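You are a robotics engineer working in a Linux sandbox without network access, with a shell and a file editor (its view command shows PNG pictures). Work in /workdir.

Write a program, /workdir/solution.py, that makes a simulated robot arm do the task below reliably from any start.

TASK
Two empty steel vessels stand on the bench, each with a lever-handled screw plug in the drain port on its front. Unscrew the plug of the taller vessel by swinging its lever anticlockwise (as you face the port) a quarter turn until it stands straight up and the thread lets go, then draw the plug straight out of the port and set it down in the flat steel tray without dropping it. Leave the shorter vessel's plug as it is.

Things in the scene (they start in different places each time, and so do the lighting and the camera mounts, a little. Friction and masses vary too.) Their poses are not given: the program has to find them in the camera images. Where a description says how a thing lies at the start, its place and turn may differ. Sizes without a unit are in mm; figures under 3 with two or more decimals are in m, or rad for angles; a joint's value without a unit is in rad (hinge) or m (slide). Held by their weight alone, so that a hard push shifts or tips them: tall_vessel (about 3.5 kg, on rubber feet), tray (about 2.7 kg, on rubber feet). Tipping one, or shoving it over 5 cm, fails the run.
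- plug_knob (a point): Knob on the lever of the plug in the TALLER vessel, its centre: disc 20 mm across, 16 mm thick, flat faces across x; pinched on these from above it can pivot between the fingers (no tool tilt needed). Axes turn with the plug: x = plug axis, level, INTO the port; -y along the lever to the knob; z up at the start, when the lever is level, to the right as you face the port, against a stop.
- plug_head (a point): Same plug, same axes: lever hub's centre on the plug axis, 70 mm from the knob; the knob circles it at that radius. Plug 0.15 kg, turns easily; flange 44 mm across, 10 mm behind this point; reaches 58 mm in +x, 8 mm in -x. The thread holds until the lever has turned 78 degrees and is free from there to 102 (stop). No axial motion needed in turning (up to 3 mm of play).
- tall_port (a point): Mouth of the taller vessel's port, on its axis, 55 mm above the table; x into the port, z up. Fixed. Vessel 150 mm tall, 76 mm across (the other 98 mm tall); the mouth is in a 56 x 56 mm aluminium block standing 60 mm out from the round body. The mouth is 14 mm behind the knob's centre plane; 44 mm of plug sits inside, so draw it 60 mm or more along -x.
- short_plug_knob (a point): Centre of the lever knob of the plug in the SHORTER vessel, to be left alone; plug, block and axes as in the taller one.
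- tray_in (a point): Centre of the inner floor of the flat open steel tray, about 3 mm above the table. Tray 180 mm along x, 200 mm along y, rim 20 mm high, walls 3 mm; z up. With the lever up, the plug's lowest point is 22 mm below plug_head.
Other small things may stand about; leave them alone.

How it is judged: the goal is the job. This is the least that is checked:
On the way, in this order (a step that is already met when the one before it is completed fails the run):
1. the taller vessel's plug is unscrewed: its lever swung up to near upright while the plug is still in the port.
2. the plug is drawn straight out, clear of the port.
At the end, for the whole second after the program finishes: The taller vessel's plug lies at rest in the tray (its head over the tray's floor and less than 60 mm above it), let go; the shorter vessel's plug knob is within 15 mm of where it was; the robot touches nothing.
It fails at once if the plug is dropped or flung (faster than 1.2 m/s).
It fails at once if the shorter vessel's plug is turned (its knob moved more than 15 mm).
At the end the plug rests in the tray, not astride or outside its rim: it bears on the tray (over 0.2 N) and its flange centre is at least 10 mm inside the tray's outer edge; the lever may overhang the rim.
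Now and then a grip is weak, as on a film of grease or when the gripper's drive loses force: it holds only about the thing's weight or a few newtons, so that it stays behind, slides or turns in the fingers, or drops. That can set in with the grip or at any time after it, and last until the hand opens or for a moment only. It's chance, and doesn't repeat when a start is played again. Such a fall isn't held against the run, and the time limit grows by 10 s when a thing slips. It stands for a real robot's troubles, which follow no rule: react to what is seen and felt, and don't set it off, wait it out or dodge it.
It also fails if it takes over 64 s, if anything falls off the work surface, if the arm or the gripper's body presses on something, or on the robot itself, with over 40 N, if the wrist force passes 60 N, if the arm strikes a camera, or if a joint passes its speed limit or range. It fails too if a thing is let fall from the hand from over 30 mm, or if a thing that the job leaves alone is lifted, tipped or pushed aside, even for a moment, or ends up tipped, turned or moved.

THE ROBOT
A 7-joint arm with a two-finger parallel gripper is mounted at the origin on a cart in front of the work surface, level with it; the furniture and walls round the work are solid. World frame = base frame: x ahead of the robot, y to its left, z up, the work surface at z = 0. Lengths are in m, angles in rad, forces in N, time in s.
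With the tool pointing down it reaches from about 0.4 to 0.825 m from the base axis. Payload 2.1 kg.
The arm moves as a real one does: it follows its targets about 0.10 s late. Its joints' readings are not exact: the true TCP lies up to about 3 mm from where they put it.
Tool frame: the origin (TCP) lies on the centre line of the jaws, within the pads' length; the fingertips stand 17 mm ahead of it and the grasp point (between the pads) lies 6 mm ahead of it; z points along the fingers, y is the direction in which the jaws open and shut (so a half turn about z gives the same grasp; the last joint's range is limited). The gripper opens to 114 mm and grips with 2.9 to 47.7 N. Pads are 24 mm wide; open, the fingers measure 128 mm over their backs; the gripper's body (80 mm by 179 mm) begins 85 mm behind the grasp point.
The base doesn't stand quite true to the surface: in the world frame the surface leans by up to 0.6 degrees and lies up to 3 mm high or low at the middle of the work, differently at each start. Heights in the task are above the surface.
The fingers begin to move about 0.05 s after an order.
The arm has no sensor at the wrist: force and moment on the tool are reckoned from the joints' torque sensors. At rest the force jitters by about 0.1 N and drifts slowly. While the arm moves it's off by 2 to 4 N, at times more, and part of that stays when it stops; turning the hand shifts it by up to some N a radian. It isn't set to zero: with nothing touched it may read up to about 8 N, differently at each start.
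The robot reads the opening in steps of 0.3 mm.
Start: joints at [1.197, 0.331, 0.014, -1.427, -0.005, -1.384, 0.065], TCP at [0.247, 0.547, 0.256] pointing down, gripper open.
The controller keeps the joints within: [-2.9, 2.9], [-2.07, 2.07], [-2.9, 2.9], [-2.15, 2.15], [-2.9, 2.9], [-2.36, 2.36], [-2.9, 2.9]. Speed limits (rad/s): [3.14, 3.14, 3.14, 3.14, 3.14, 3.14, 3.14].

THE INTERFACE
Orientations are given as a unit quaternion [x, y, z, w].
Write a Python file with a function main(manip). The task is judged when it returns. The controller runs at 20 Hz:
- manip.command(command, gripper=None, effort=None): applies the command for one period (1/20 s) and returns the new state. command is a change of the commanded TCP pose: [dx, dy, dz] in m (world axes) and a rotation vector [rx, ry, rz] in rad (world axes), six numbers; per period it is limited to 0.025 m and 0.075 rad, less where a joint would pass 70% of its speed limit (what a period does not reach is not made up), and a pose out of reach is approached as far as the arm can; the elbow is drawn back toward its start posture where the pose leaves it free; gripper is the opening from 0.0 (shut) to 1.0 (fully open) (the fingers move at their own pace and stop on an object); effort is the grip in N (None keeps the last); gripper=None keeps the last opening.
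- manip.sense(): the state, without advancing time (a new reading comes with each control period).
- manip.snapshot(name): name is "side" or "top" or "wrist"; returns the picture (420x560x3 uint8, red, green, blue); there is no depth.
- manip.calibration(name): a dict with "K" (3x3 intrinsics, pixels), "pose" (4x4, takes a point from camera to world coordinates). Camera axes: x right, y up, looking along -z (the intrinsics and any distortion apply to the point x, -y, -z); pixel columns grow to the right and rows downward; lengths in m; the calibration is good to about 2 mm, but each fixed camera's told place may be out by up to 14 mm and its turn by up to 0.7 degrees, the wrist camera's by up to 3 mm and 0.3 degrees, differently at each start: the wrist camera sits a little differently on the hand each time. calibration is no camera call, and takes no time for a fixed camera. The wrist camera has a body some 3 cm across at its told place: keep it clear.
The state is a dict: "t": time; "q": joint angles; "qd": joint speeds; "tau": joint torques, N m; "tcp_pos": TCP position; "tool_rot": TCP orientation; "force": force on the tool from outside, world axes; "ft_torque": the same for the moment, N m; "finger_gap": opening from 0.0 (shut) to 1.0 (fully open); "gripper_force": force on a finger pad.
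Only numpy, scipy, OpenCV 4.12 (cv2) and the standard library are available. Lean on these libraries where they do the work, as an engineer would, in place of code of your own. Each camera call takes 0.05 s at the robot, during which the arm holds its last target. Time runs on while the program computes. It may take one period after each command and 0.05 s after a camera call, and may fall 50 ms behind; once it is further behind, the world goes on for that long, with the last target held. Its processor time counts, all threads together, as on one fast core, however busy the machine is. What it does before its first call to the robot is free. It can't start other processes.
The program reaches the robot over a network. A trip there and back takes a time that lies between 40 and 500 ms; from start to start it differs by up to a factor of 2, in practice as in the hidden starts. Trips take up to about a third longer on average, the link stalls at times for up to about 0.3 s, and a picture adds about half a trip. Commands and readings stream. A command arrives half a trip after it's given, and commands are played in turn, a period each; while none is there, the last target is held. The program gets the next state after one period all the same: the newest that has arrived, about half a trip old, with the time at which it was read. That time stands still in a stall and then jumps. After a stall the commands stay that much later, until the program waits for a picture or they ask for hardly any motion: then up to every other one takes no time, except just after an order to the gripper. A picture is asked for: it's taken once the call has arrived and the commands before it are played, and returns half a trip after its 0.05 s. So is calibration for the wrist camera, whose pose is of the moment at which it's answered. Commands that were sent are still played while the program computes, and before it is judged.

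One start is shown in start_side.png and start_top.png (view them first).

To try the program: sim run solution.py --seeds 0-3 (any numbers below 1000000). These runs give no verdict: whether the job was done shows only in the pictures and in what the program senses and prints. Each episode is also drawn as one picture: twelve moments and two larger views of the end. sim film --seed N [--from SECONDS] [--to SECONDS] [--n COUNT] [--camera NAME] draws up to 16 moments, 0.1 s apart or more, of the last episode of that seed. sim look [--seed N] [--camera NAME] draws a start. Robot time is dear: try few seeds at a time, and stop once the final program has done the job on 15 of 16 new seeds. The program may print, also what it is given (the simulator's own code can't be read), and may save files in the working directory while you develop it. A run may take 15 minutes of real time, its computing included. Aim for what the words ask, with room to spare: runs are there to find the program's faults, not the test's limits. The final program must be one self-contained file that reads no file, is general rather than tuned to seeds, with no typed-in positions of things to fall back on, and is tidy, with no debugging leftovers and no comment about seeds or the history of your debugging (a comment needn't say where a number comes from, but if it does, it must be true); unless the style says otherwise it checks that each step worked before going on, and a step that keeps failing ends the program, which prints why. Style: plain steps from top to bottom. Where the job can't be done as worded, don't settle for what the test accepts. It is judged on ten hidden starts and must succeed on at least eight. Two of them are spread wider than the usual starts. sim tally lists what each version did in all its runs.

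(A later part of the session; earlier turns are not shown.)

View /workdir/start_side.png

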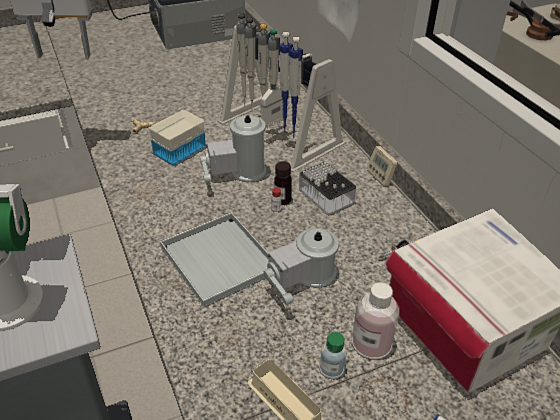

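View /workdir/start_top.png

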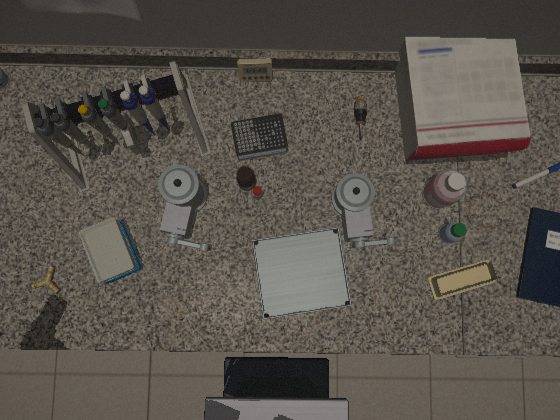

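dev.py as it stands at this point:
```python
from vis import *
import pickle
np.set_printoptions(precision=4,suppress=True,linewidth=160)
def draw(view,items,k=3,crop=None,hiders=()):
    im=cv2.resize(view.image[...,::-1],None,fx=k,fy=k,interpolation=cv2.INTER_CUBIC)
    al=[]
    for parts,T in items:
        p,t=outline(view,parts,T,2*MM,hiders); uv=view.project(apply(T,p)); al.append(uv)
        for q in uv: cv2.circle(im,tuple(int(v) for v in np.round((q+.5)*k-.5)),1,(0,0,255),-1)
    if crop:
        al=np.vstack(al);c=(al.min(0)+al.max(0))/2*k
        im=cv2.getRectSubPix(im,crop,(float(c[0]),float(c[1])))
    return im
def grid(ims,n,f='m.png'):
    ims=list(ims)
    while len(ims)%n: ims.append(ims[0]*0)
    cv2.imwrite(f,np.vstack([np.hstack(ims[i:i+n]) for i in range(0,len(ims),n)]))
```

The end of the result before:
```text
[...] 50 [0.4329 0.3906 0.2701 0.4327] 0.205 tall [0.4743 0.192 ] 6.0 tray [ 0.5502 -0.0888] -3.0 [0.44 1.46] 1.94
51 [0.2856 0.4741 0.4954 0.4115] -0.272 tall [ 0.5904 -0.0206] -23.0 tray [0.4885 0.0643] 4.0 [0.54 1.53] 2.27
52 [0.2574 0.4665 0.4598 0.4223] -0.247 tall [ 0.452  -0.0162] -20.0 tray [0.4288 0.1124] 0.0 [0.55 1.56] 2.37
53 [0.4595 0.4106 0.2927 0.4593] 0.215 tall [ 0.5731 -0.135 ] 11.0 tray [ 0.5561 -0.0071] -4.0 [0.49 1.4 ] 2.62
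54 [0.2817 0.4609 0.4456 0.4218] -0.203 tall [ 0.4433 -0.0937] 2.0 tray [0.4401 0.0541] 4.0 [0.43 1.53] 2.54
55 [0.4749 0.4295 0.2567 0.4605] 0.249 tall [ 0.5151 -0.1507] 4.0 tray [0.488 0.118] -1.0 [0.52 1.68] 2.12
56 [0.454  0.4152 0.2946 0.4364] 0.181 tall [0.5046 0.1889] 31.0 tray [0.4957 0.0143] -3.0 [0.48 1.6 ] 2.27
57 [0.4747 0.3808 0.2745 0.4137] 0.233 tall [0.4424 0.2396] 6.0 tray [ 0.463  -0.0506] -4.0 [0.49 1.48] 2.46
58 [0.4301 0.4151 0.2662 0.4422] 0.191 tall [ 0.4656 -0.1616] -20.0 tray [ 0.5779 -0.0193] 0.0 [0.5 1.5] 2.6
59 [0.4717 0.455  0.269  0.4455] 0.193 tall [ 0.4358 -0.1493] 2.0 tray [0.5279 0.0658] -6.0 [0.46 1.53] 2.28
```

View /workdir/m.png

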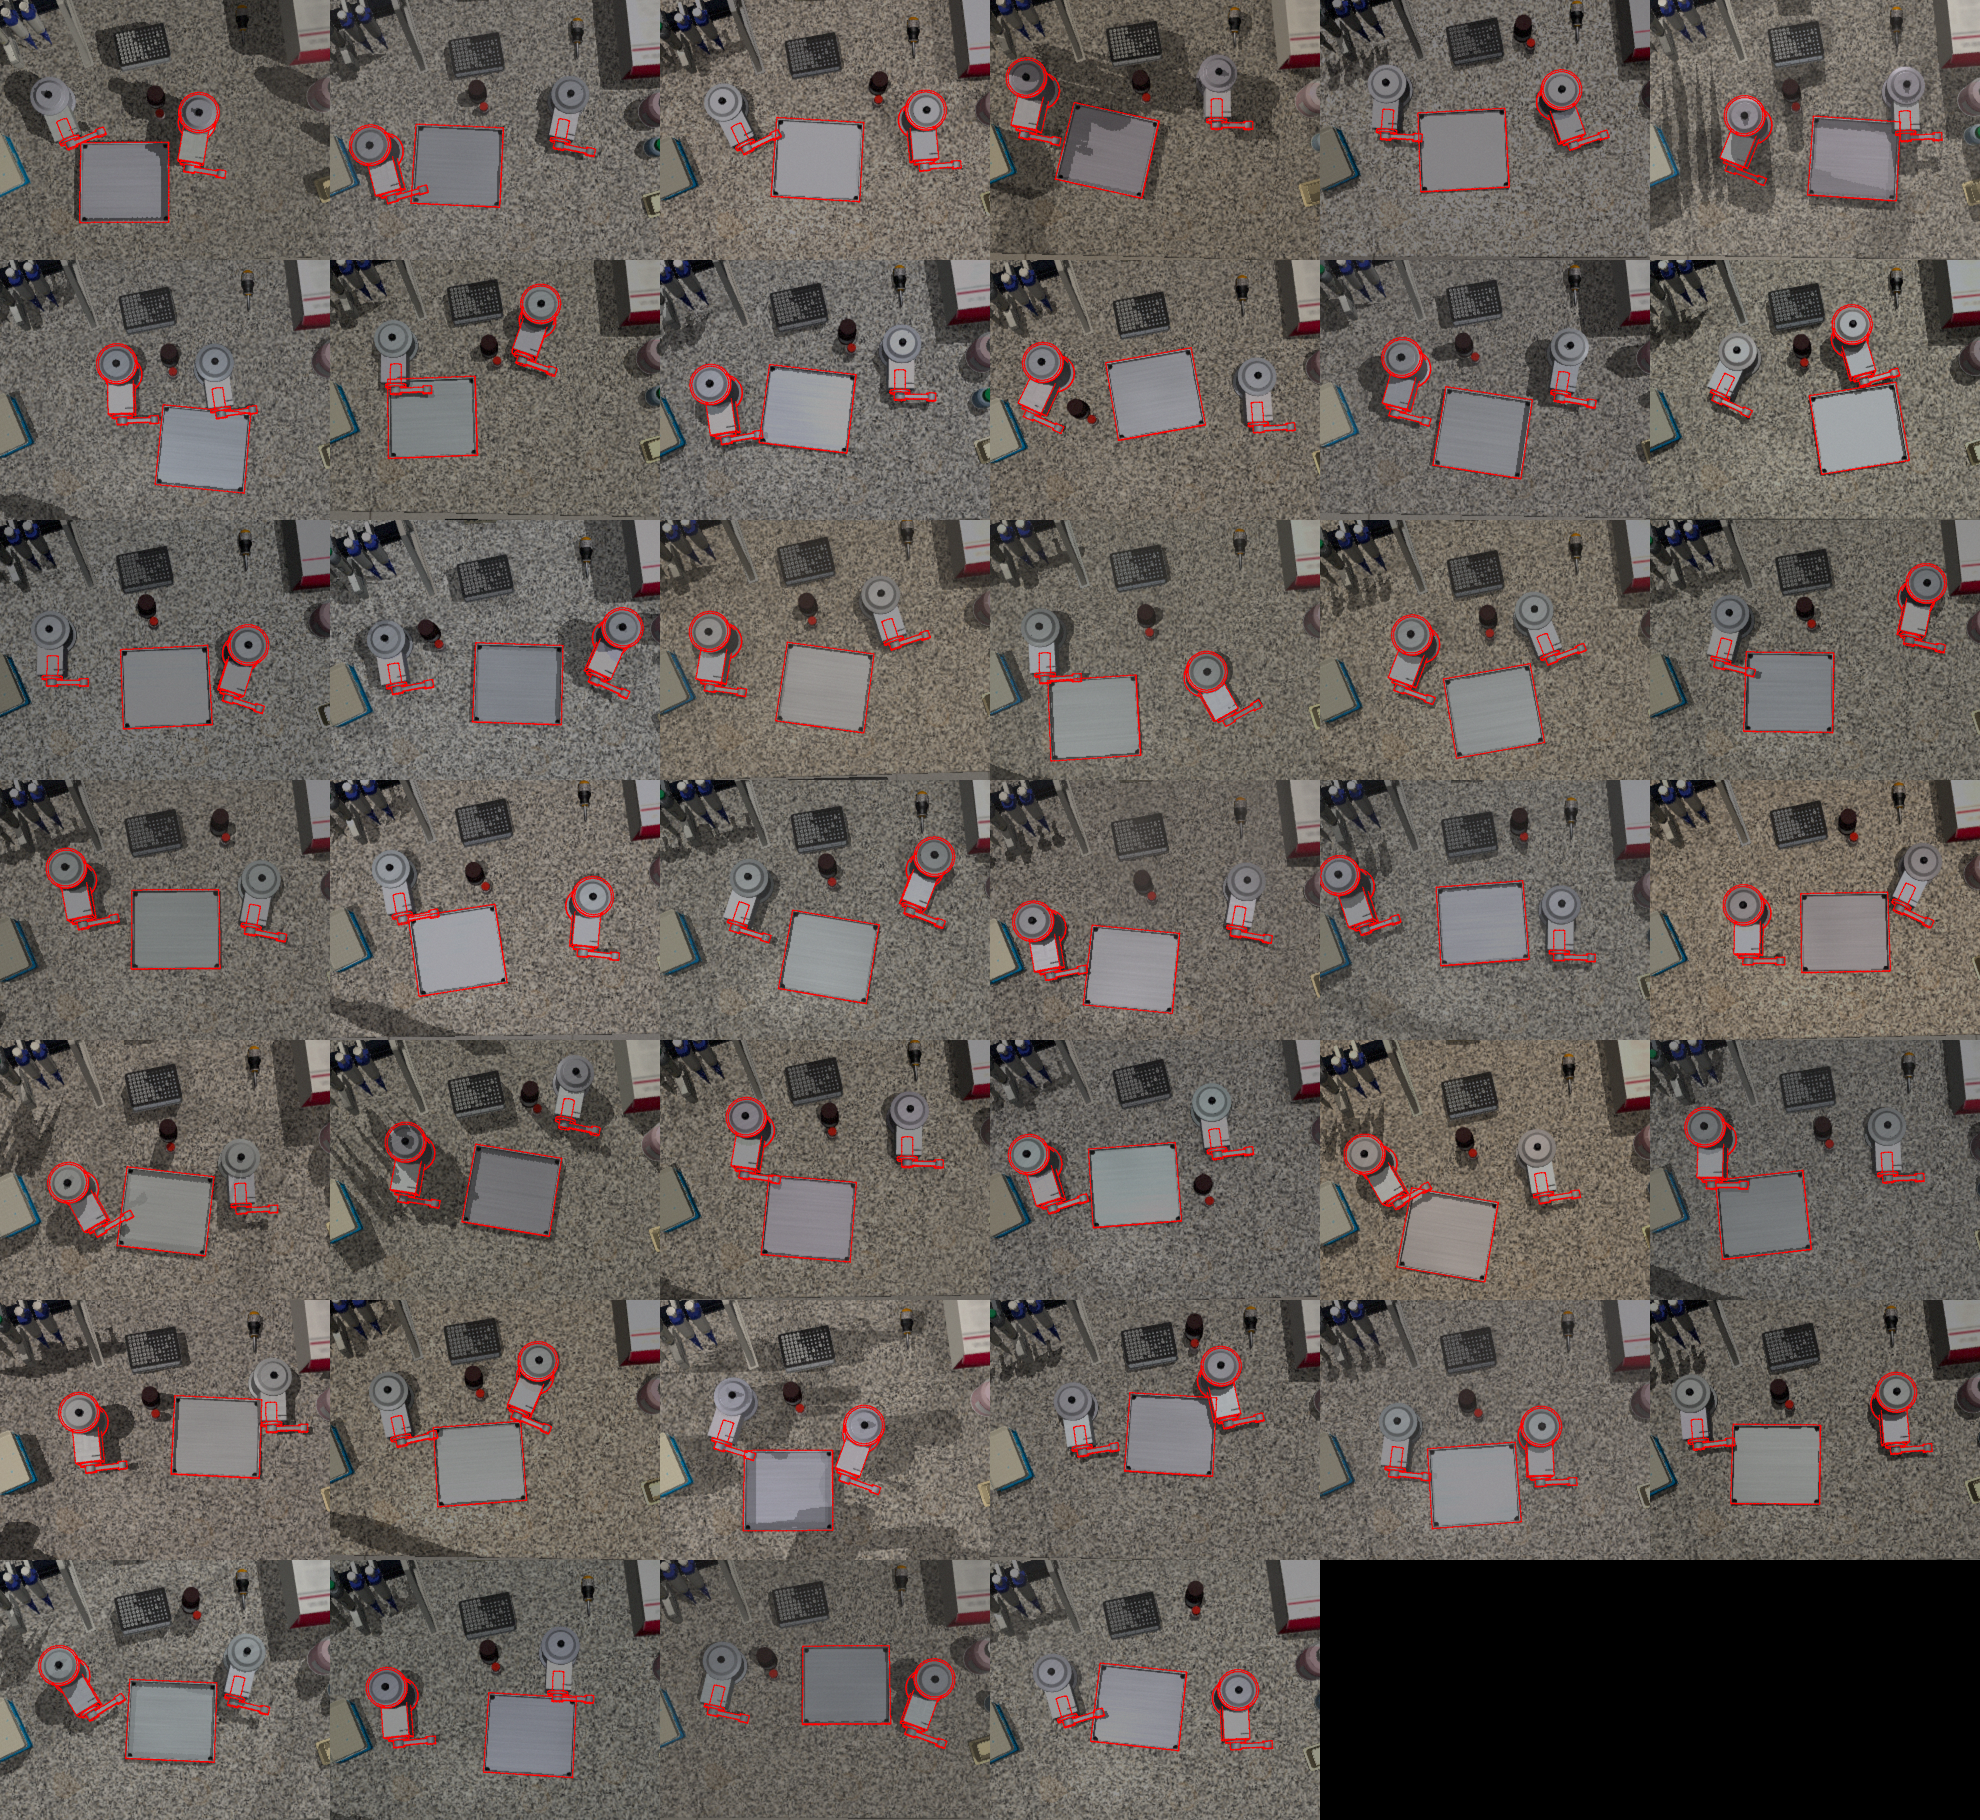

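```bash
cd /workdir; cat > probe2_body.py <<'E'
import pickle
DOWN = np.array([[0, 1, 0, 0], [1, 0, 0, 0], [0, 0, -1, 0], [0, 0, 0, 1.0]])
class Arm:
    def __init__(self, manip):
        self.manip = manip
        self.state = manip.sense()
        self.target = self.tcp()
        cal = manip.calibration("wrist")
        self.K, self.mount = cal["K"], np.linalg.inv(self.target) @ cal["pose"]
        self.log=[];self.tag='';self.pics=[]
    def tcp(self):
        T = np.eye(4)
        T[:3, :3] = Rotation.from_quat(self.state["tool_rot"]).as_matrix()
        T[:3, 3] = self.state["tcp_pos"]
        return T
    def step(self, T, **grip):
        self.state = self.manip.command(difference(T, self.target), **grip)
        self.target = T
        self.log.append((self.tag,T,self.state))
    def hold(self,n,**grip):
        for _ in range(n): self.step(self.target,**grip)
    def follow(self, path, seconds, **grip):
        for u in np.linspace(0, 1, int(np.ceil(seconds * 20)) + 1)[1:]:
            self.step(path(u * u * (3 - 2 * u)), **grip)
    def move(self, T, speed=0.2, **grip):
        start, d = self.target, difference(T, self.target)
        def path(u):
            P = np.eye(4)
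            P[:3, :3] = Rotation.from_rotvec(u * d[3:]).as_matrix() @ start[:3, :3]
            P[:3, 3] = start[:3, 3] + u * d[:3]
            return P
        self.follow(path, max(0.3, np.linalg.norm(d[:3]) / speed, np.linalg.norm(d[3:]) / 0.6), **grip)
    def look(self):
        self.hold(8)
        im=self.manip.snapshot('wrist'); self.state=self.manip.sense()
        self.pics.append((self.tag,im,self.K,self.tcp()@self.mount,self.state))
        return View(im,self.K,self.tcp()@self.mount)
def difference(A, B):
    return np.r_[A[:3, 3] - B[:3, 3], Rotation.from_matrix(A[:3, :3] @ B[:3, :3].T).as_rotvec()]
def main(manip):
    np.set_printoptions(precision=4,suppress=True)
    arm=Arm(manip)
    c=manip.calibration('top');top=View(manip.snapshot('top'),c['K'],c['pose'])
    lids=[a for a,b in find_lids(top)[:2]]
    F=[[rough_vessel(top,l,h) for h in (150,98)] for l in lids]
    i=0 if F[0][0][1]+F[1][1][1]-F[0][1][1]-F[1][0][1]>0 else 1
    P=P0=F[i][0][0]; tray=rough_tray(top)[0]
    M=PLUG+vessel(150)
    at=lambda x,y,z:P@pose([x,y,z])@DOWN
    arm.move(at(.02,-.07,.16));V=[arm.look()]
    arm.target=arm.tcp()
    P,s=fit(V,M,P,[.035,.035,0,0,0,.08],5);P,s=fit(V,M,P,[.006,.006,.006,0,0,.04],1.2)
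    for p in [(0,-.11,.13),(-.015,.02,.15),(0,-.07,.07)]:
        arm.move(at(*p),.12);V.append(arm.look())
    P,s=fit(V,M,P,[.004,.004,.005,0,0,.03],.8);print(P0[:3,3],P[:3,3],yaw_of(P0),yaw_of(P),s)
    arm.target=arm.tcp()
    arm.tag='down';arm.move(at(0,-.07,.008),.06,gripper=.35);arm.look()
    arm.tag='grip';arm.hold(20,gripper=0,effort=8);arm.look()
    arm.tag='turn';arm.follow(lambda u:at(0,-.07*np.cos(u*np.pi/2),.008+.07*np.sin(u*np.pi/2)),3);arm.look()
    arm.tag='firm';arm.hold(6,effort=20)
    arm.tag='draw';arm.move(at(-.068,0,.078),.025);arm.look()
    arm.tag='carry';tray[:2,3]+=P[:2,3]-P0[:2,3]; tray[2,3]=P[2,3]-.052
    tr=lambda x,y,z:tray@pose([x,y,z])@DOWN
    arm.move(at(-.068,0,.12),.1);arm.move(tr(-.01,.04,.17),.12);arm.look()
    arm.tag='lower';arm.move(tr(-.01,.04,.11),.1);arm.hold(8,effort=8);arm.move(tr(-.01,.04,.1),.01);arm.look()
    arm.tag='lay';arm.follow(lambda u:tr(-.01,.04-.022*u*1.6-.07*np.sin(u*1.6),.030+.07*np.cos(u*1.6)),3);arm.look()
    arm.tag='open';arm.hold(15,gripper=.35);arm.look()
    arm.move(tr(-.01,-.06,.12),.1);arm.hold(10,gripper=1);arm.look()
    pickle.dump(dict(log=arm.log,pics=arm.pics,P=P,tray=tray),open('data/p2_%d.pk'%(abs(P0[0,3])*1e4),'wb'))
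E
cat vis.py probe2_body.py > probe2.py; sim run probe2.py --seeds 0,22; ls data
```

```text
seed 0: ran (34.29 s, 0.78 s of it while the program computed)
  peaks (forces smoothed over 0.04 s; joint_speed as a share of its limit): {'wrist_N': 11.41, 'joint_speed': 0.27}
  printed:
    [0.496  0.1205 0.055 ] [0.4878 0.1189 0.0547] -0.2283128463339123 -0.1908422643437034 0.26342212886179195
seed 22: ran (37.03 s, 0.75 s of it while the program computed)
  peaks (forces smoothed over 0.04 s; joint_speed as a share of its limit): {'wrist_N': 10.12, 'joint_speed': 0.31}
  printed:
    [ 0.4776 -0.2097  0.055 ] [ 0.4841 -0.2054  0.0474] 0.0761147754244534 0.0941736054161106 0.2959100513021807
seed 0 drawn, picture: /workdir/pics/film_4_0.png
seed 22 drawn, picture: /workdir/pics/film_4_22.png
2 run
p0_side.png
p0_top.png
p0_wrist.png
p1.pk
p2_4776.pk
p2_4960.pk
```

```bash
cd /workdir; cat > t3.py <<'E'
from dev import *
import sys
for f in ('p2_4960','p2_4776'):
    D=pickle.load(open(f'data/{f}.pk','rb'))
    grid([p[1][...,::-1] for p in D['pics'][:12]]+[],4,f'm_{f}.png')
    P=D['P'];print(f)
    for i,(tag,T,s) in enumerate(D['log']):
        if tag and i%5==0:
            print(tag,round(s['t'],2),(apply(np.linalg.inv(P),s['tcp_pos'])*1e3).round(1),((s['tcp_pos']-T[:3,3])@P[:3,:3]*1e3).round(1),(s['force']@P[:3,:3]).round(1),round(s['finger_gap']*114,1),round(s['gripper_force'],1))
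E
python3 t3.py
```

View /workdir/m_p2_4960.png

View /workdir/pics/film_4_22.png

```text
p2_4960
down 9.18 [ -0.9 -71.7  69.4] [ 0.  -0.1  1.5] [-2.1  1.2 -2.6] 114.0 0.0
down 9.42 [ -0.4 -72.   67.4] [ 0.3 -0.8 13.9] [-1.8  1.  -2.9] 95.0 0.0
down 9.68 [ -0.7 -71.9  51.5] [-0.3 -1.3 19.3] [-1.   0.2 -2. ] 58.9 0.0
down 9.93 [ -0.1 -71.1  30. ] [ 0.  -1.  16.2] [-2.1  0.9 -0.6] 40.2 0.0
down 10.18 [  0.1 -70.7  12.8] [ 0.1 -0.7  4.8] [-0.3  2.3 -2.4] 39.9 0.0
down 10.43 [  0.3 -70.5   8.4] [ 0.3 -0.5  0.4] [-0.8  1.4 -1.9] 39.9 0.0
grip 10.86 [  0.2 -70.5   8.2] [ 0.2 -0.5  0.2] [-1.   2.1 -1.3] 39.6 0.0
grip 11.11 [ -0.4 -70.5   8.2] [-0.4 -0.5  0.2] [-2.   1.4 -2.8] 16.4 7.9
grip 11.36 [ -0.4 -70.6   8.2] [-0.4 -0.6  0.2] [-3.1  1.6 -3.1] 16.1 8.0
grip 11.6 [ -0.4 -70.6   8.2] [-0.4 -0.6  0.2] [-2.9  1.9 -2.9] 16.1 8.0
grip 11.86 [ -0.4 -70.6   8. ] [-0.4 -0.6  0. ] [-2.7  2.2 -2.7] 16.1 8.0
grip 12.11 [ -0.2 -70.7   7.9] [-0.2 -0.7 -0.1] [-2.5  2.1 -2.4] 16.1 8.0
turn 12.56 [ -0.  -70.7   8.1] [-0.  -0.7 -2.1] [-2.6  2.6 -3.2] 16.1 8.0
turn 12.81 [ -0.  -70.8  10.2] [-0.  -1.2 -5.9] [-0.3  4.4 -4.9] 16.1 8.0
turn 13.06 [ -0.  -70.7  17.2] [-0.  -2.8 -7.8] [ 0.2  2.4 -4.6] 16.1 8.0
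turn 13.29 [ -0.1 -69.2  26.4] [-0.1 -4.9 -9.3] [-1.6 -0.3 -5.9] 16.1 8.0
turn 13.56 [ -0.1 -64.9  38.2] [-0.1 -6.8 -8.8] [-1.9  1.5 -5.6] 16.1 8.0
turn 13.81 [  0.  -58.5  49.3] [ 0.  -9.  -8.2] [-1.3  1.1 -4.1] 16.1 8.0
turn 14.04 [ -0.2 -50.7  58.5] [ -0.2 -11.7  -7.6] [-2.   0.9 -5.8] 16.1 8.0
turn 14.31 [  0.4 -40.7  67.7] [  0.4 -12.9  -4.5] [-3.3 -0.7 -4.5] 16.1 8.0
turn 14.55 [  0.4 -29.6  73.9] [  0.4 -12.5  -2. ] [-5.  -4.2 -0.9] 16.1 8.0
turn 14.8 [  0.4 -16.7  78.4] [ 0.4 -8.6  0.9] [-3.7 -2.7  0.4] 16.1 8.0
turn 15.03 [ 0.3 -7.6 80.1] [ 0.3 -5.4  2.2] [-5.1 -2.6  2.9] 16.1 8.0
turn 15.3 [ 0.3 -0.5 80.7] [ 0.3 -0.5  2.7] [-4.3 -2.9  3.3] 16.1 8.0
turn 15.56 [ 0.3  3.  80.8] [0.3 3.  2.8] [-4.2 -2.9  1.4] 16.1 8.0
firm 16.0 [ 0.2  4.4 80.7] [0.2 4.4 2.7] [-3.  -0.7  0.8] 16.1 8.0
draw 16.24 [ 0.2  4.4 80.7] [0.3 4.4 2.7] [-3.1 -0.8  0.8] 15.8 20.0
draw 16.52 [ 0.2  4.5 80.7] [2.4 4.5 2.7] [-2.6 -0.6  0.4] 15.8 20.0
draw 16.77 [-0.1  4.2 80.4] [7.  4.2 2.4] [-3.3  0.7  3.3] 15.8 20.0
draw 17.02 [-1.1  3.6 80. ] [12.8  3.6  2. ] [-0.1 -0.1  1.6] 15.8 20.0
draw 17.26 [-8.9  3.5 79.7] [13.3  3.5  1.7] [1.5 0.2 1.1] 16.1 20.1
draw 17.52 [-18.5   3.5  79.4] [12.7  3.5  1.4] [ 1.  -0.8 -0.9] 15.8 20.1
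draw 17.76 [-32.3   3.   76.8] [ 8.2  3.  -1.2] [-1.8  3.9 -4.5] 15.8 20.0
draw 18.02 [-40.3   1.7  78.3] [9.  1.7 0.3] [ 1.7  4.2 -3.1] 15.8 20.0
draw 18.25 [-50.4  -3.2  77.8] [ 6.6 -3.2 -0.2] [-1.8  1.  -5.5] 15.8 20.0
draw 18.52 [-56.1  -0.7  78.3] [ 7.1 -0.7  0.3] [ 0.5  0.9 -3.5] 15.8 20.0
draw 18.76 [-62.8  -0.1  78.3] [ 4.1 -0.1  0.3] [-1.1  2.4 -5.6] 15.8 20.0
draw 19.02 [-66.7  -0.4  78.4] [ 1.3 -0.4  0.4] [ 1.2  0.8 -5.5] 15.8 20.0
draw 19.24 [-67.7  -0.6  78.4] [ 0.3 -0.6  0.4] [ 1.2  2.3 -5.2] 15.8 20.0
carry 19.77 [-67.9  -0.7  78.4] [  0.1  -0.7 -10.5] [ 1.3  2.6 -5. ] 15.8 20.0
carry 20.01 [-70.3  -2.   94.8] [ -2.3  -2.  -23.7] [-1.8  2.8 -6.5] 15.8 20.0
carry 20.27 [-67.4  -0.3 119.8] [-4.3  4.9 -0.2] [-1.2  1.5 -7. ] 15.8 20.0
carry 20.52 [-61.7  -9.  121.3] [-16.2  14.7   1.6] [-0.9  2.3 -4.9] 15.8 20.0
carry 20.77 [-40.7 -29.7 120.3] [-21.2  21.3   1. ] [-2.5  4.3 -4.5] 15.8 20.0
carry 21.02 [-14.1 -57.4 119.8] [-24.7  25.3   0.9] [-2.1  3.9 -4.6] 15.8 20.0
carry 21.27 [ 17.2 -90.4 119.4] [-23.   23.5   0.8] [-2.7  4.5 -5.5] 15.8 20.0
carry 21.52 [  46.  -120.9  119. ] [-18.9  18.9   0.7] [-2.8  4.  -5.2] 15.8 20.0
carry 21.77 [  69.  -145.4  118.6] [-11.3  10.6   0.6] [-1.2  4.4 -4. ] 15.8 20.0
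carry 22.02 [  82.9 -159.5  118.4] [-0.2 -0.6  0.4] [-2.8  3.1 -4.7] 15.8 20.0
carry 22.15 [  83.7 -159.7  118.3] [ 0.6 -0.8  0.3] [-2.6  3.2 -4.7] 15.8 20.0
lower 22.89 [  84.  -159.3  118.2] [ 1.  -0.4 13.7] [-1.   4.1 -4.5] 15.8 20.0
lower 23.14 [  83.6 -159.7   98.7] [ 0.6 -0.8 27.1] [ 0.2  2.4 -4.8] 15.8 20.0
lower 23.39 [  82.9 -159.6   66.7] [-0.1 -0.6  8.7] [-1.9  1.7 -4.1] 15.8 20.0
lower 23.64 [  83.3 -159.3   58.3] [ 0.3 -0.4  0.3] [-1.   0.7 -3.6] 16.1 8.0
lower 23.87 [  83.2 -159.4   57.7] [ 0.2 -0.5  0.3] [-1.3  0.8 -3.9] 16.1 8.0
lower 24.06 [  83.1 -159.5   57. ] [ 0.1 -0.5  2.5] [-0.7  1.1 -5.3] 16.1 8.0
lower 24.39 [  83.2 -159.5   55.8] [ 0.2 -0.6  5. ] [ 0.3  0.9 -3.9] 16.1 8.0
lower 24.62 [  83.4 -159.4   54.4] [ 0.4 -0.5  6.1] [-1.   2.9 -3.5] 16.1 8.0
lower 24.89 [  83.4 -159.5   50.9] [ 0.4 -0.5  2.9] [-3.   2.6 -2.1] 16.1 8.0
lower 25.13 [  83.9 -159.6   50.7] [ 0.9 -0.6  2.7] [-3.9  2.4  4.9] 16.1 8.0
lay 25.78 [  84.5 -159.8   50.6] [1.4 2.  2.6] [-4.7  2.5  9. ] 16.1 8.0
lay 26.03 [  84.6 -162.6   50.3] [1.6 7.3 2.8] [-3.3  3.4 10. ] 16.1 8.0
lay 26.27 [  84.5 -167.2   49.6] [ 1.6 14.6  3.8] [-3.7  3.2  5.3] 16.1 8.0
lay 26.53 [  84.2 -177.7   47.8] [ 1.3 18.6  5.7] [-3.   3.6  2.3] 16.1 8.0
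lay 26.78 [  83.8 -190.7   44.5] [ 1.  21.1  8.8] [-0.8  2.5 -0.3] 16.1 8.0
lay 26.92 [  83.6 -199.4   41.5] [ 0.9 27.3 14.7] [-1.5  3.3 -1.7] 16.1 8.0
lay 27.26 [  83.4 -219.8   32.2] [ 0.8 20.  16.2] [-0.   4.6 -2.2] 16.1 8.0
lay 27.52 [  83.2 -233.4   22.3] [ 0.7 16.5 18. ] [-1.7  4.  -0.6] 16.1 8.0
lay 27.78 [  83.  -246.    10.6] [ 0.6 11.  17.2] [-2.4  2.6 -0.7] 16.1 8.0
lay 28.02 [  82.8 -255.    -0.4] [ 0.4  6.2 15.4] [-1.   3.  -0.8] 16.1 8.0
lay 28.28 [  82.6 -260.7  -10.9] [ 0.2  2.7 10.9] [-1.6  2.6 -0.8] 16.1 8.0
lay 28.42 [  82.6 -262.7  -15.5] [0.2 1.5 8.6] [-0.7  2.8 -0.7] 16.1 8.0
lay 28.78 [  82.5 -265.1  -22.8] [ 0.1 -1.   1.2] [-0.4  4.2 -0.6] 16.1 8.0
open 29.45 [  82.6 -264.6  -24. ] [ 0.2 -0.5  0. ] [-1.   2.  -0.9] 16.1 8.0
open 29.72 [  82.  -262.9  -24.5] [-0.4  1.2 -0.5] [-0.6  2.3 -4. ] 37.0 0.0
open 29.96 [  82.3 -263.9  -24.6] [-0.1  0.2 -0.5] [-2.2  3.6 -2.9] 39.9 0.0
open 30.15 [  82.4 -264.6  -24.6] [-0.  -0.4 -0.6] [-1.3  3.4 -2.6] 39.9 0.0
open 30.48 [  82.5 -264.7  -24. ] [ 0.1 -0.6  0.1] [-0.4  3.3 -3.3] 39.9 0.0
open 31.07 [  82.7 -264.6  -23.5] [  0.3  -1.1 -10. ] [-0.8  2.8 -3.2] 39.9 0.0
open 31.32 [  78.3 -264.4   -8.6] [ -4.1  -2.6 -27. ] [-1.1  2.2 -5. ] 39.9 0.0
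open 31.56 [  83.2 -262.6   22.8] [  0.7  -2.8 -29.4] [-2.5  1.7 -4.7] 39.9 0.0
open 31.82 [  83.  -260.7   56.5] [  0.6  -1.8 -11.5] [-1.1  2.  -3.7] 39.9 0.0
open 32.08 [  82.7 -259.6   68.3] [ 0.3 -0.6  0.3] [-0.4  2.6 -4.2] 39.9 0.0
open 32.31 [  82.6 -259.1   68.2] [ 0.2 -0.1  0.2] [-0.7  2.5 -4.2] 62.3 0.0
open 32.56 [  82.7 -258.5   68.2] [0.3 0.4 0.2] [-1.1  1.9 -4.4] 96.2 0.0
p2_4776
down 11.33 [ -0.9 -69.4  71.2] [-0.2 -0.1  3.7] [ 0.5 -2.1 -2.4] 114.0 0.0
down 11.61 [ -1.  -69.4  69. ] [-0.5  0.1 18.5] [ 1.  -3.3 -2.7] 89.3 0.0
down 11.85 [ -1.7 -69.1  52.5] [-1.5  0.7 24.1] [ 0.  -4.2 -3.6] 56.6 0.0
down 12.09 [ -1.4 -69.4  30.1] [-1.4  0.6 18.6] [-0.2 -4.5 -3.3] 40.2 0.0
down 12.33 [ -1.2 -69.6  13. ] [-1.2  0.4  5. ] [-0.9 -3.5 -3. ] 39.9 0.0
down 12.61 [ -0.9 -69.8   8.4] [-0.9  0.2  0.4] [-0.9 -5.  -2.8] 39.9 0.0
grip 13.14 [ -1.1 -69.7   7.8] [-1.1  0.3 -0.2] [-1.  -4.  -2.8] 39.3 0.0
grip 13.39 [ -1.1 -69.7   7.6] [-1.1  0.3 -0.4] [-0.8 -2.9 -2.2] 16.4 7.9
grip 13.63 [ -1.  -69.7   7.8] [-1.   0.3 -0.2] [-1.1 -3.2 -2.6] 16.4 7.9
grip 13.88 [ -0.9 -69.7   8.2] [-0.9  0.3  0.2] [-1.7 -2.3 -3.4] 16.4 7.9
grip 14.14 [ -0.9 -69.7   8.3] [-0.9  0.3  0.3] [-1.6 -2.  -3.4] 16.4 7.9
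turn 14.68 [ -0.7 -69.8   8.4] [-0.7  0.2  0.3] [-1.6 -2.6 -3.7] 16.4 7.9
turn 14.79 [ -0.7 -69.8   8.4] [-0.7  0.1 -2.7] [-1.9 -2.5 -3.7] 16.4 7.9
turn 15.18 [ -1.  -69.7   9.8] [-1.  -0.4 -7.9] [ 1.4 -3.4 -4.8] 16.1 8.0
turn 15.43 [ -1.4 -68.5  14.5] [ -1.4  -1.1 -12.6] [ 0.8 -5.5 -6.1] 16.1 8.0
turn 15.68 [ -1.3 -67.7  24. ] [ -1.3  -4.4 -14. ] [-1.2 -5.1 -6.9] 16.1 8.0
turn 15.91 [ -1.3 -65.4  33.7] [ -1.3  -8.8 -15.5] [ 1.3 -4.4 -7.6] 16.1 8.0
turn 16.18 [ -1.5 -59.8  45.8] [ -1.5 -12.3 -13.6] [ 0.9 -4.6 -7.7] 16.1 8.0
turn 16.4 [ -1.4 -53.2  56. ] [ -1.4 -16.4 -11.5] [ 0.2 -2.7 -7.4] 16.1 8.0
turn 16.68 [ -0.2 -41.8  66.9] [ -0.2 -16.3  -6.3] [ 0.2 -6.6 -4.3] 16.1 8.0
turn 16.93 [ -1.4 -31.5  73.1] [ -1.4 -16.4  -3.2] [ 0.6 -5.8 -4.2] 16.1 8.0
turn 17.18 [ -2.2 -21.   77.1] [ -2.2 -14.3  -0.5] [-1.7 -7.4 -0.2] 16.1 8.0
turn 17.43 [ -1.1 -10.4  78.9] [-1.1 -9.   0.9] [-0.7 -5.7  1.1] 16.1 8.0
turn 17.66 [-1.  -3.5 79.4] [-1.  -3.5  1.4] [-0.7 -7.   1.9] 16.1 8.0
turn 17.93 [-1.1  0.3 79.4] [-1.1  0.3  1.4] [-2.2 -4.8  2.2] 16.1 8.0
firm 18.46 [-0.8  1.4 79.5] [-0.8  1.4  1.5] [-0.7 -5.2  3.4] 16.1 19.9
draw 18.71 [-0.8  1.4 79.5] [-0.5  1.4  1.5] [-0.1 -5.5  2.9] 16.1 19.9
draw 18.9 [-0.8  1.5 79.5] [2.2 1.5 1.5] [-0.  -5.5  2.4] 16.1 19.9
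draw 19.2 [-1.1  1.5 79.4] [7.2 1.5 1.4] [ 1. -5.  1.] 16.1 19.9
draw 19.42 [-3.7  1.6 79.2] [11.7  1.6  1.2] [ 1.8 -4.2  0.9] 16.1 20.0
draw 19.71 [-11.6   1.7  78.8] [12.3  1.7  0.8] [ 1.1 -4.5  0.5] 16.1 20.0
draw 19.96 [-20.8   2.8  77.9] [12.3  2.8 -0.1] [ 1.7 -6.5 -0.2] 16.1 20.0
draw 20.2 [-32.7   1.4  76.3] [ 9.6  1.4 -1.7] [ 0.8 -4.3 -6.4] 16.1 19.9
draw 20.45 [-37.9   2.6  77.8] [13.   2.6 -0.2] [ 1.9 -4.5 -4.2] 16.1 19.9
draw 20.71 [-49.5   3.1  77.7] [ 8.9  3.1 -0.3] [ 1.1 -2.4 -5.8] 16.1 19.9
draw 20.95 [-56.8   1.3  78.2] [7.3 1.3 0.2] [ 1.3 -2.  -5.2] 16.1 19.9
draw 21.2 [-62.9   0.5  78.4] [4.5 0.5 0.4] [ 2.1 -3.1 -4.3] 16.1 19.9
draw 21.45 [-67.2   0.3  78.4] [0.8 0.3 0.4] [ 0.7 -2.6 -4.1] 16.1 19.9
draw 21.69 [-68.9   0.3  78.4] [-0.9  0.3  0.4] [ 1.1 -1.6 -4.5] 16.1 19.9
carry 22.2 [-68.9   0.3  78.5] [ -0.9   0.3 -17.1] [ 1.3 -1.4 -5. ] 16.1 19.9
carry 22.45 [-71.2   0.8  97.4] [ -3.2   0.8 -22.6] [-0.5 -2.  -7.6] 16.1 19.9
carry 22.71 [-69.7  -0.3 120.2] [-4.6 -8.1  0.3] [ 0.4 -3.2 -7.5] 16.1 19.9
carry 22.84 [-68.6   2.1 120.8] [-11.3 -26.9   1. ] [-1.7 -4.1 -5.8] 16.1 19.9
carry 23.2 [-62.9  15.4 120.8] [-17.3 -44.9   1.2] [-1.4 -3.9 -6.8] 16.1 19.9
carry 23.46 [-51.3  45.4 120.2] [-19.7 -52.8   0.9] [-0.5 -3.5 -6.5] 16.1 19.9
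carry 23.71 [-39.8  78.6 120.1] [-23.6 -60.9   1.1] [ 0.4 -5.3 -4.9] 16.1 19.9
carry 23.93 [-26.5 114.2 119.8] [-25.7 -66.6   1.1] [-0.1 -5.1 -5.8] 16.1 19.9
carry 24.21 [-11.7 161.6 119.1] [-25.  -57.1   0.6] [-1.4 -4.1 -6.6] 16.1 19.9
carry 24.41 [  0.2 193.8 118.9] [-24.6 -56.1   0.7] [-2.9 -5.  -5.5] 16.1 19.9
carry 24.71 [ 16.  237.6 118.6] [-16.8 -33.5   0.6] [-1.5 -5.  -4.7] 16.1 19.9
carry 24.96 [ 26.8 263.7 118.6] [ -8.9 -15.3   0.6] [-2.6 -3.4 -5.9] 16.1 19.9
carry 25.18 [ 33.2 277.7 118.4] [-2.5 -1.3  0.4] [-2.2 -4.5 -5.9] 16.1 19.9
lower 25.86 [ 34.5 279.1 118.4] [-1.2  0.1  4.9] [ 0.1 -2.1 -5.1] 16.1 19.9
lower 26.09 [ 38.3 279.6 113.8] [ 2.7  0.6 33.2] [-2.6 -1.8 -4.5] 16.1 19.9
lower 26.35 [ 35.2 279.3  82.2] [-0.5  0.3 24.2] [-1.2 -1.7 -4.3] 16.1 19.9
lower 26.6 [ 34.1 278.9  58.9] [-1.5 -0.1  0.9] [-1.2 -2.6 -3.8] 16.1 8.0
lower 26.84 [ 34.3 278.5  58.3] [-1.3 -0.4  0.6] [-1.  -2.1 -3.3] 16.1 8.0
lower 27.11 [ 33.8 279.   57.5] [-1.9  0.   2.3] [-0.8 -2.3 -4.8] 16.1 8.0
lower 27.35 [ 34.6 279.2  55.5] [-1.1  0.3  4. ] [-1.3 -3.1 -4.6] 16.1 8.0
lower 27.59 [ 36.  279.4  52.9] [0.3 0.4 4.3] [-0.4 -3.6 -4.6] 16.1 8.0
lower 27.86 [ 36.  279.3  50.8] [0.3 0.3 2.8] [-1.2 -1.3  1.6] 16.1 8.0
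lower 28.1 [ 35.9 279.3  50.7] [0.2 0.3 2.7] [-1.7 -2.   4.2] 16.1 8.0
lay 28.6 [ 35.7 279.3  50.6] [0.3 2.2 2.6] [-0.9 -2.3  5.6] 16.1 8.0
lay 28.87 [ 35.6 279.   50.6] [1.3 8.9 3. ] [-1.1 -1.6  5.9] 16.1 8.0
lay 29.12 [ 35.4 275.2  50.4] [ 2.7 16.2  4.1] [-2.5 -0.7  3. ] 16.1 8.0
lay 29.36 [ 34.  265.1  49. ] [ 3.2 20.   5.9] [-1.7 -1.8  0.9] 16.1 8.0
lay 29.62 [ 31.3 247.8  44.4] [ 2.7 18.1  7.2] [-0.6 -1.9 -0.5] 16.1 8.0
lay 29.88 [ 28.8 232.   38.1] [ 2.4 17.3  9.3] [-1.2 -2.5 -3.8] 16.1 8.0
lay 30.08 [ 27.  222.3  33.1] [ 2.5 20.9 14.9] [-0.7 -0.6 -1.3] 16.1 8.0
lay 30.38 [ 24.  205.6  21.5] [ 1.1 14.9 14.9] [ 0.1 -1.7 -1.3] 16.1 8.0
lay 30.62 [ 22.3 193.8  10.2] [ 0.4 10.7 14.8] [-0.4 -1.1 -2.7] 16.1 8.0
lay 30.87 [ 21.2 185.5  -0.8] [ 0.   7.1 13.4] [-0.  -2.  -2.4] 16.1 8.0
lay 31.12 [ 20.3 179.9 -11. ] [-0.5  4.1  9.9] [ 0.6 -3.4 -2.1] 16.1 8.0
lay 31.35 [ 19.8 176.9 -18.3] [-0.9  2.   5.7] [ 0.  -1.3 -1.3] 16.1 8.0
lay 31.62 [ 19.5 175.2 -23. ] [-1.2  0.3  1. ] [ 0.2 -1.6 -1.7] 16.1 8.0
open 32.13 [ 19.5 174.9 -23.6] [-1.2 -0.   0.5] [-0.9 -2.4 -2.2] 16.1 8.0
open 32.38 [ 19.2 174.4 -23.8] [-1.4 -0.5  0.2] [ 0.1 -4.  -3.8] 27.6 0.0
open 32.64 [ 19.1 174.  -23.9] [-1.5 -0.9  0.2] [-0.3 -4.1 -3.3] 39.9 0.0
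open 32.89 [ 19.3 174.3 -23.9] [-1.4 -0.6  0.2] [-1.2 -3.7 -2.6] 39.9 0.0
open 33.12 [ 19.3 174.5 -23.9] [-1.3 -0.4  0.1] [-0.7 -4.2 -2.9] 39.9 0.0
open 33.66 [ 19.4 175.1 -23.9] [-1.3 -0.1 -6. ] [-1.  -4.6 -3.6] 39.9 0.0
open 33.91 [ 16.9 175.5 -17.8] [ -4.1  -1.3 -28.9] [-0.7 -3.1 -5.7] 39.9 0.0
open 34.15 [ 20.8 177.7  10.5] [ -0.4  -1.  -35.7] [-0.4 -1.3 -5.1] 39.9 0.0
open 34.4 [ 21.2 179.6  45.8] [ -0.2  -0.3 -21.5] [-0.4 -4.9 -4.9] 39.9 0.0
open 34.65 [ 21.  180.3  67.1] [-0.4  0.4 -0.9] [-0.3 -4.1 -5. ] 39.9 0.0
open 34.9 [ 20.3 180.3  68.3] [-1.1  0.3  0.3] [ 1.  -3.1 -6.4] 65.8 0.0
open 35.15 [ 20.3 180.3  68.3] [-1.1  0.3  0.3] [ 1.  -3.5 -6.4] 99.6 0.0
```

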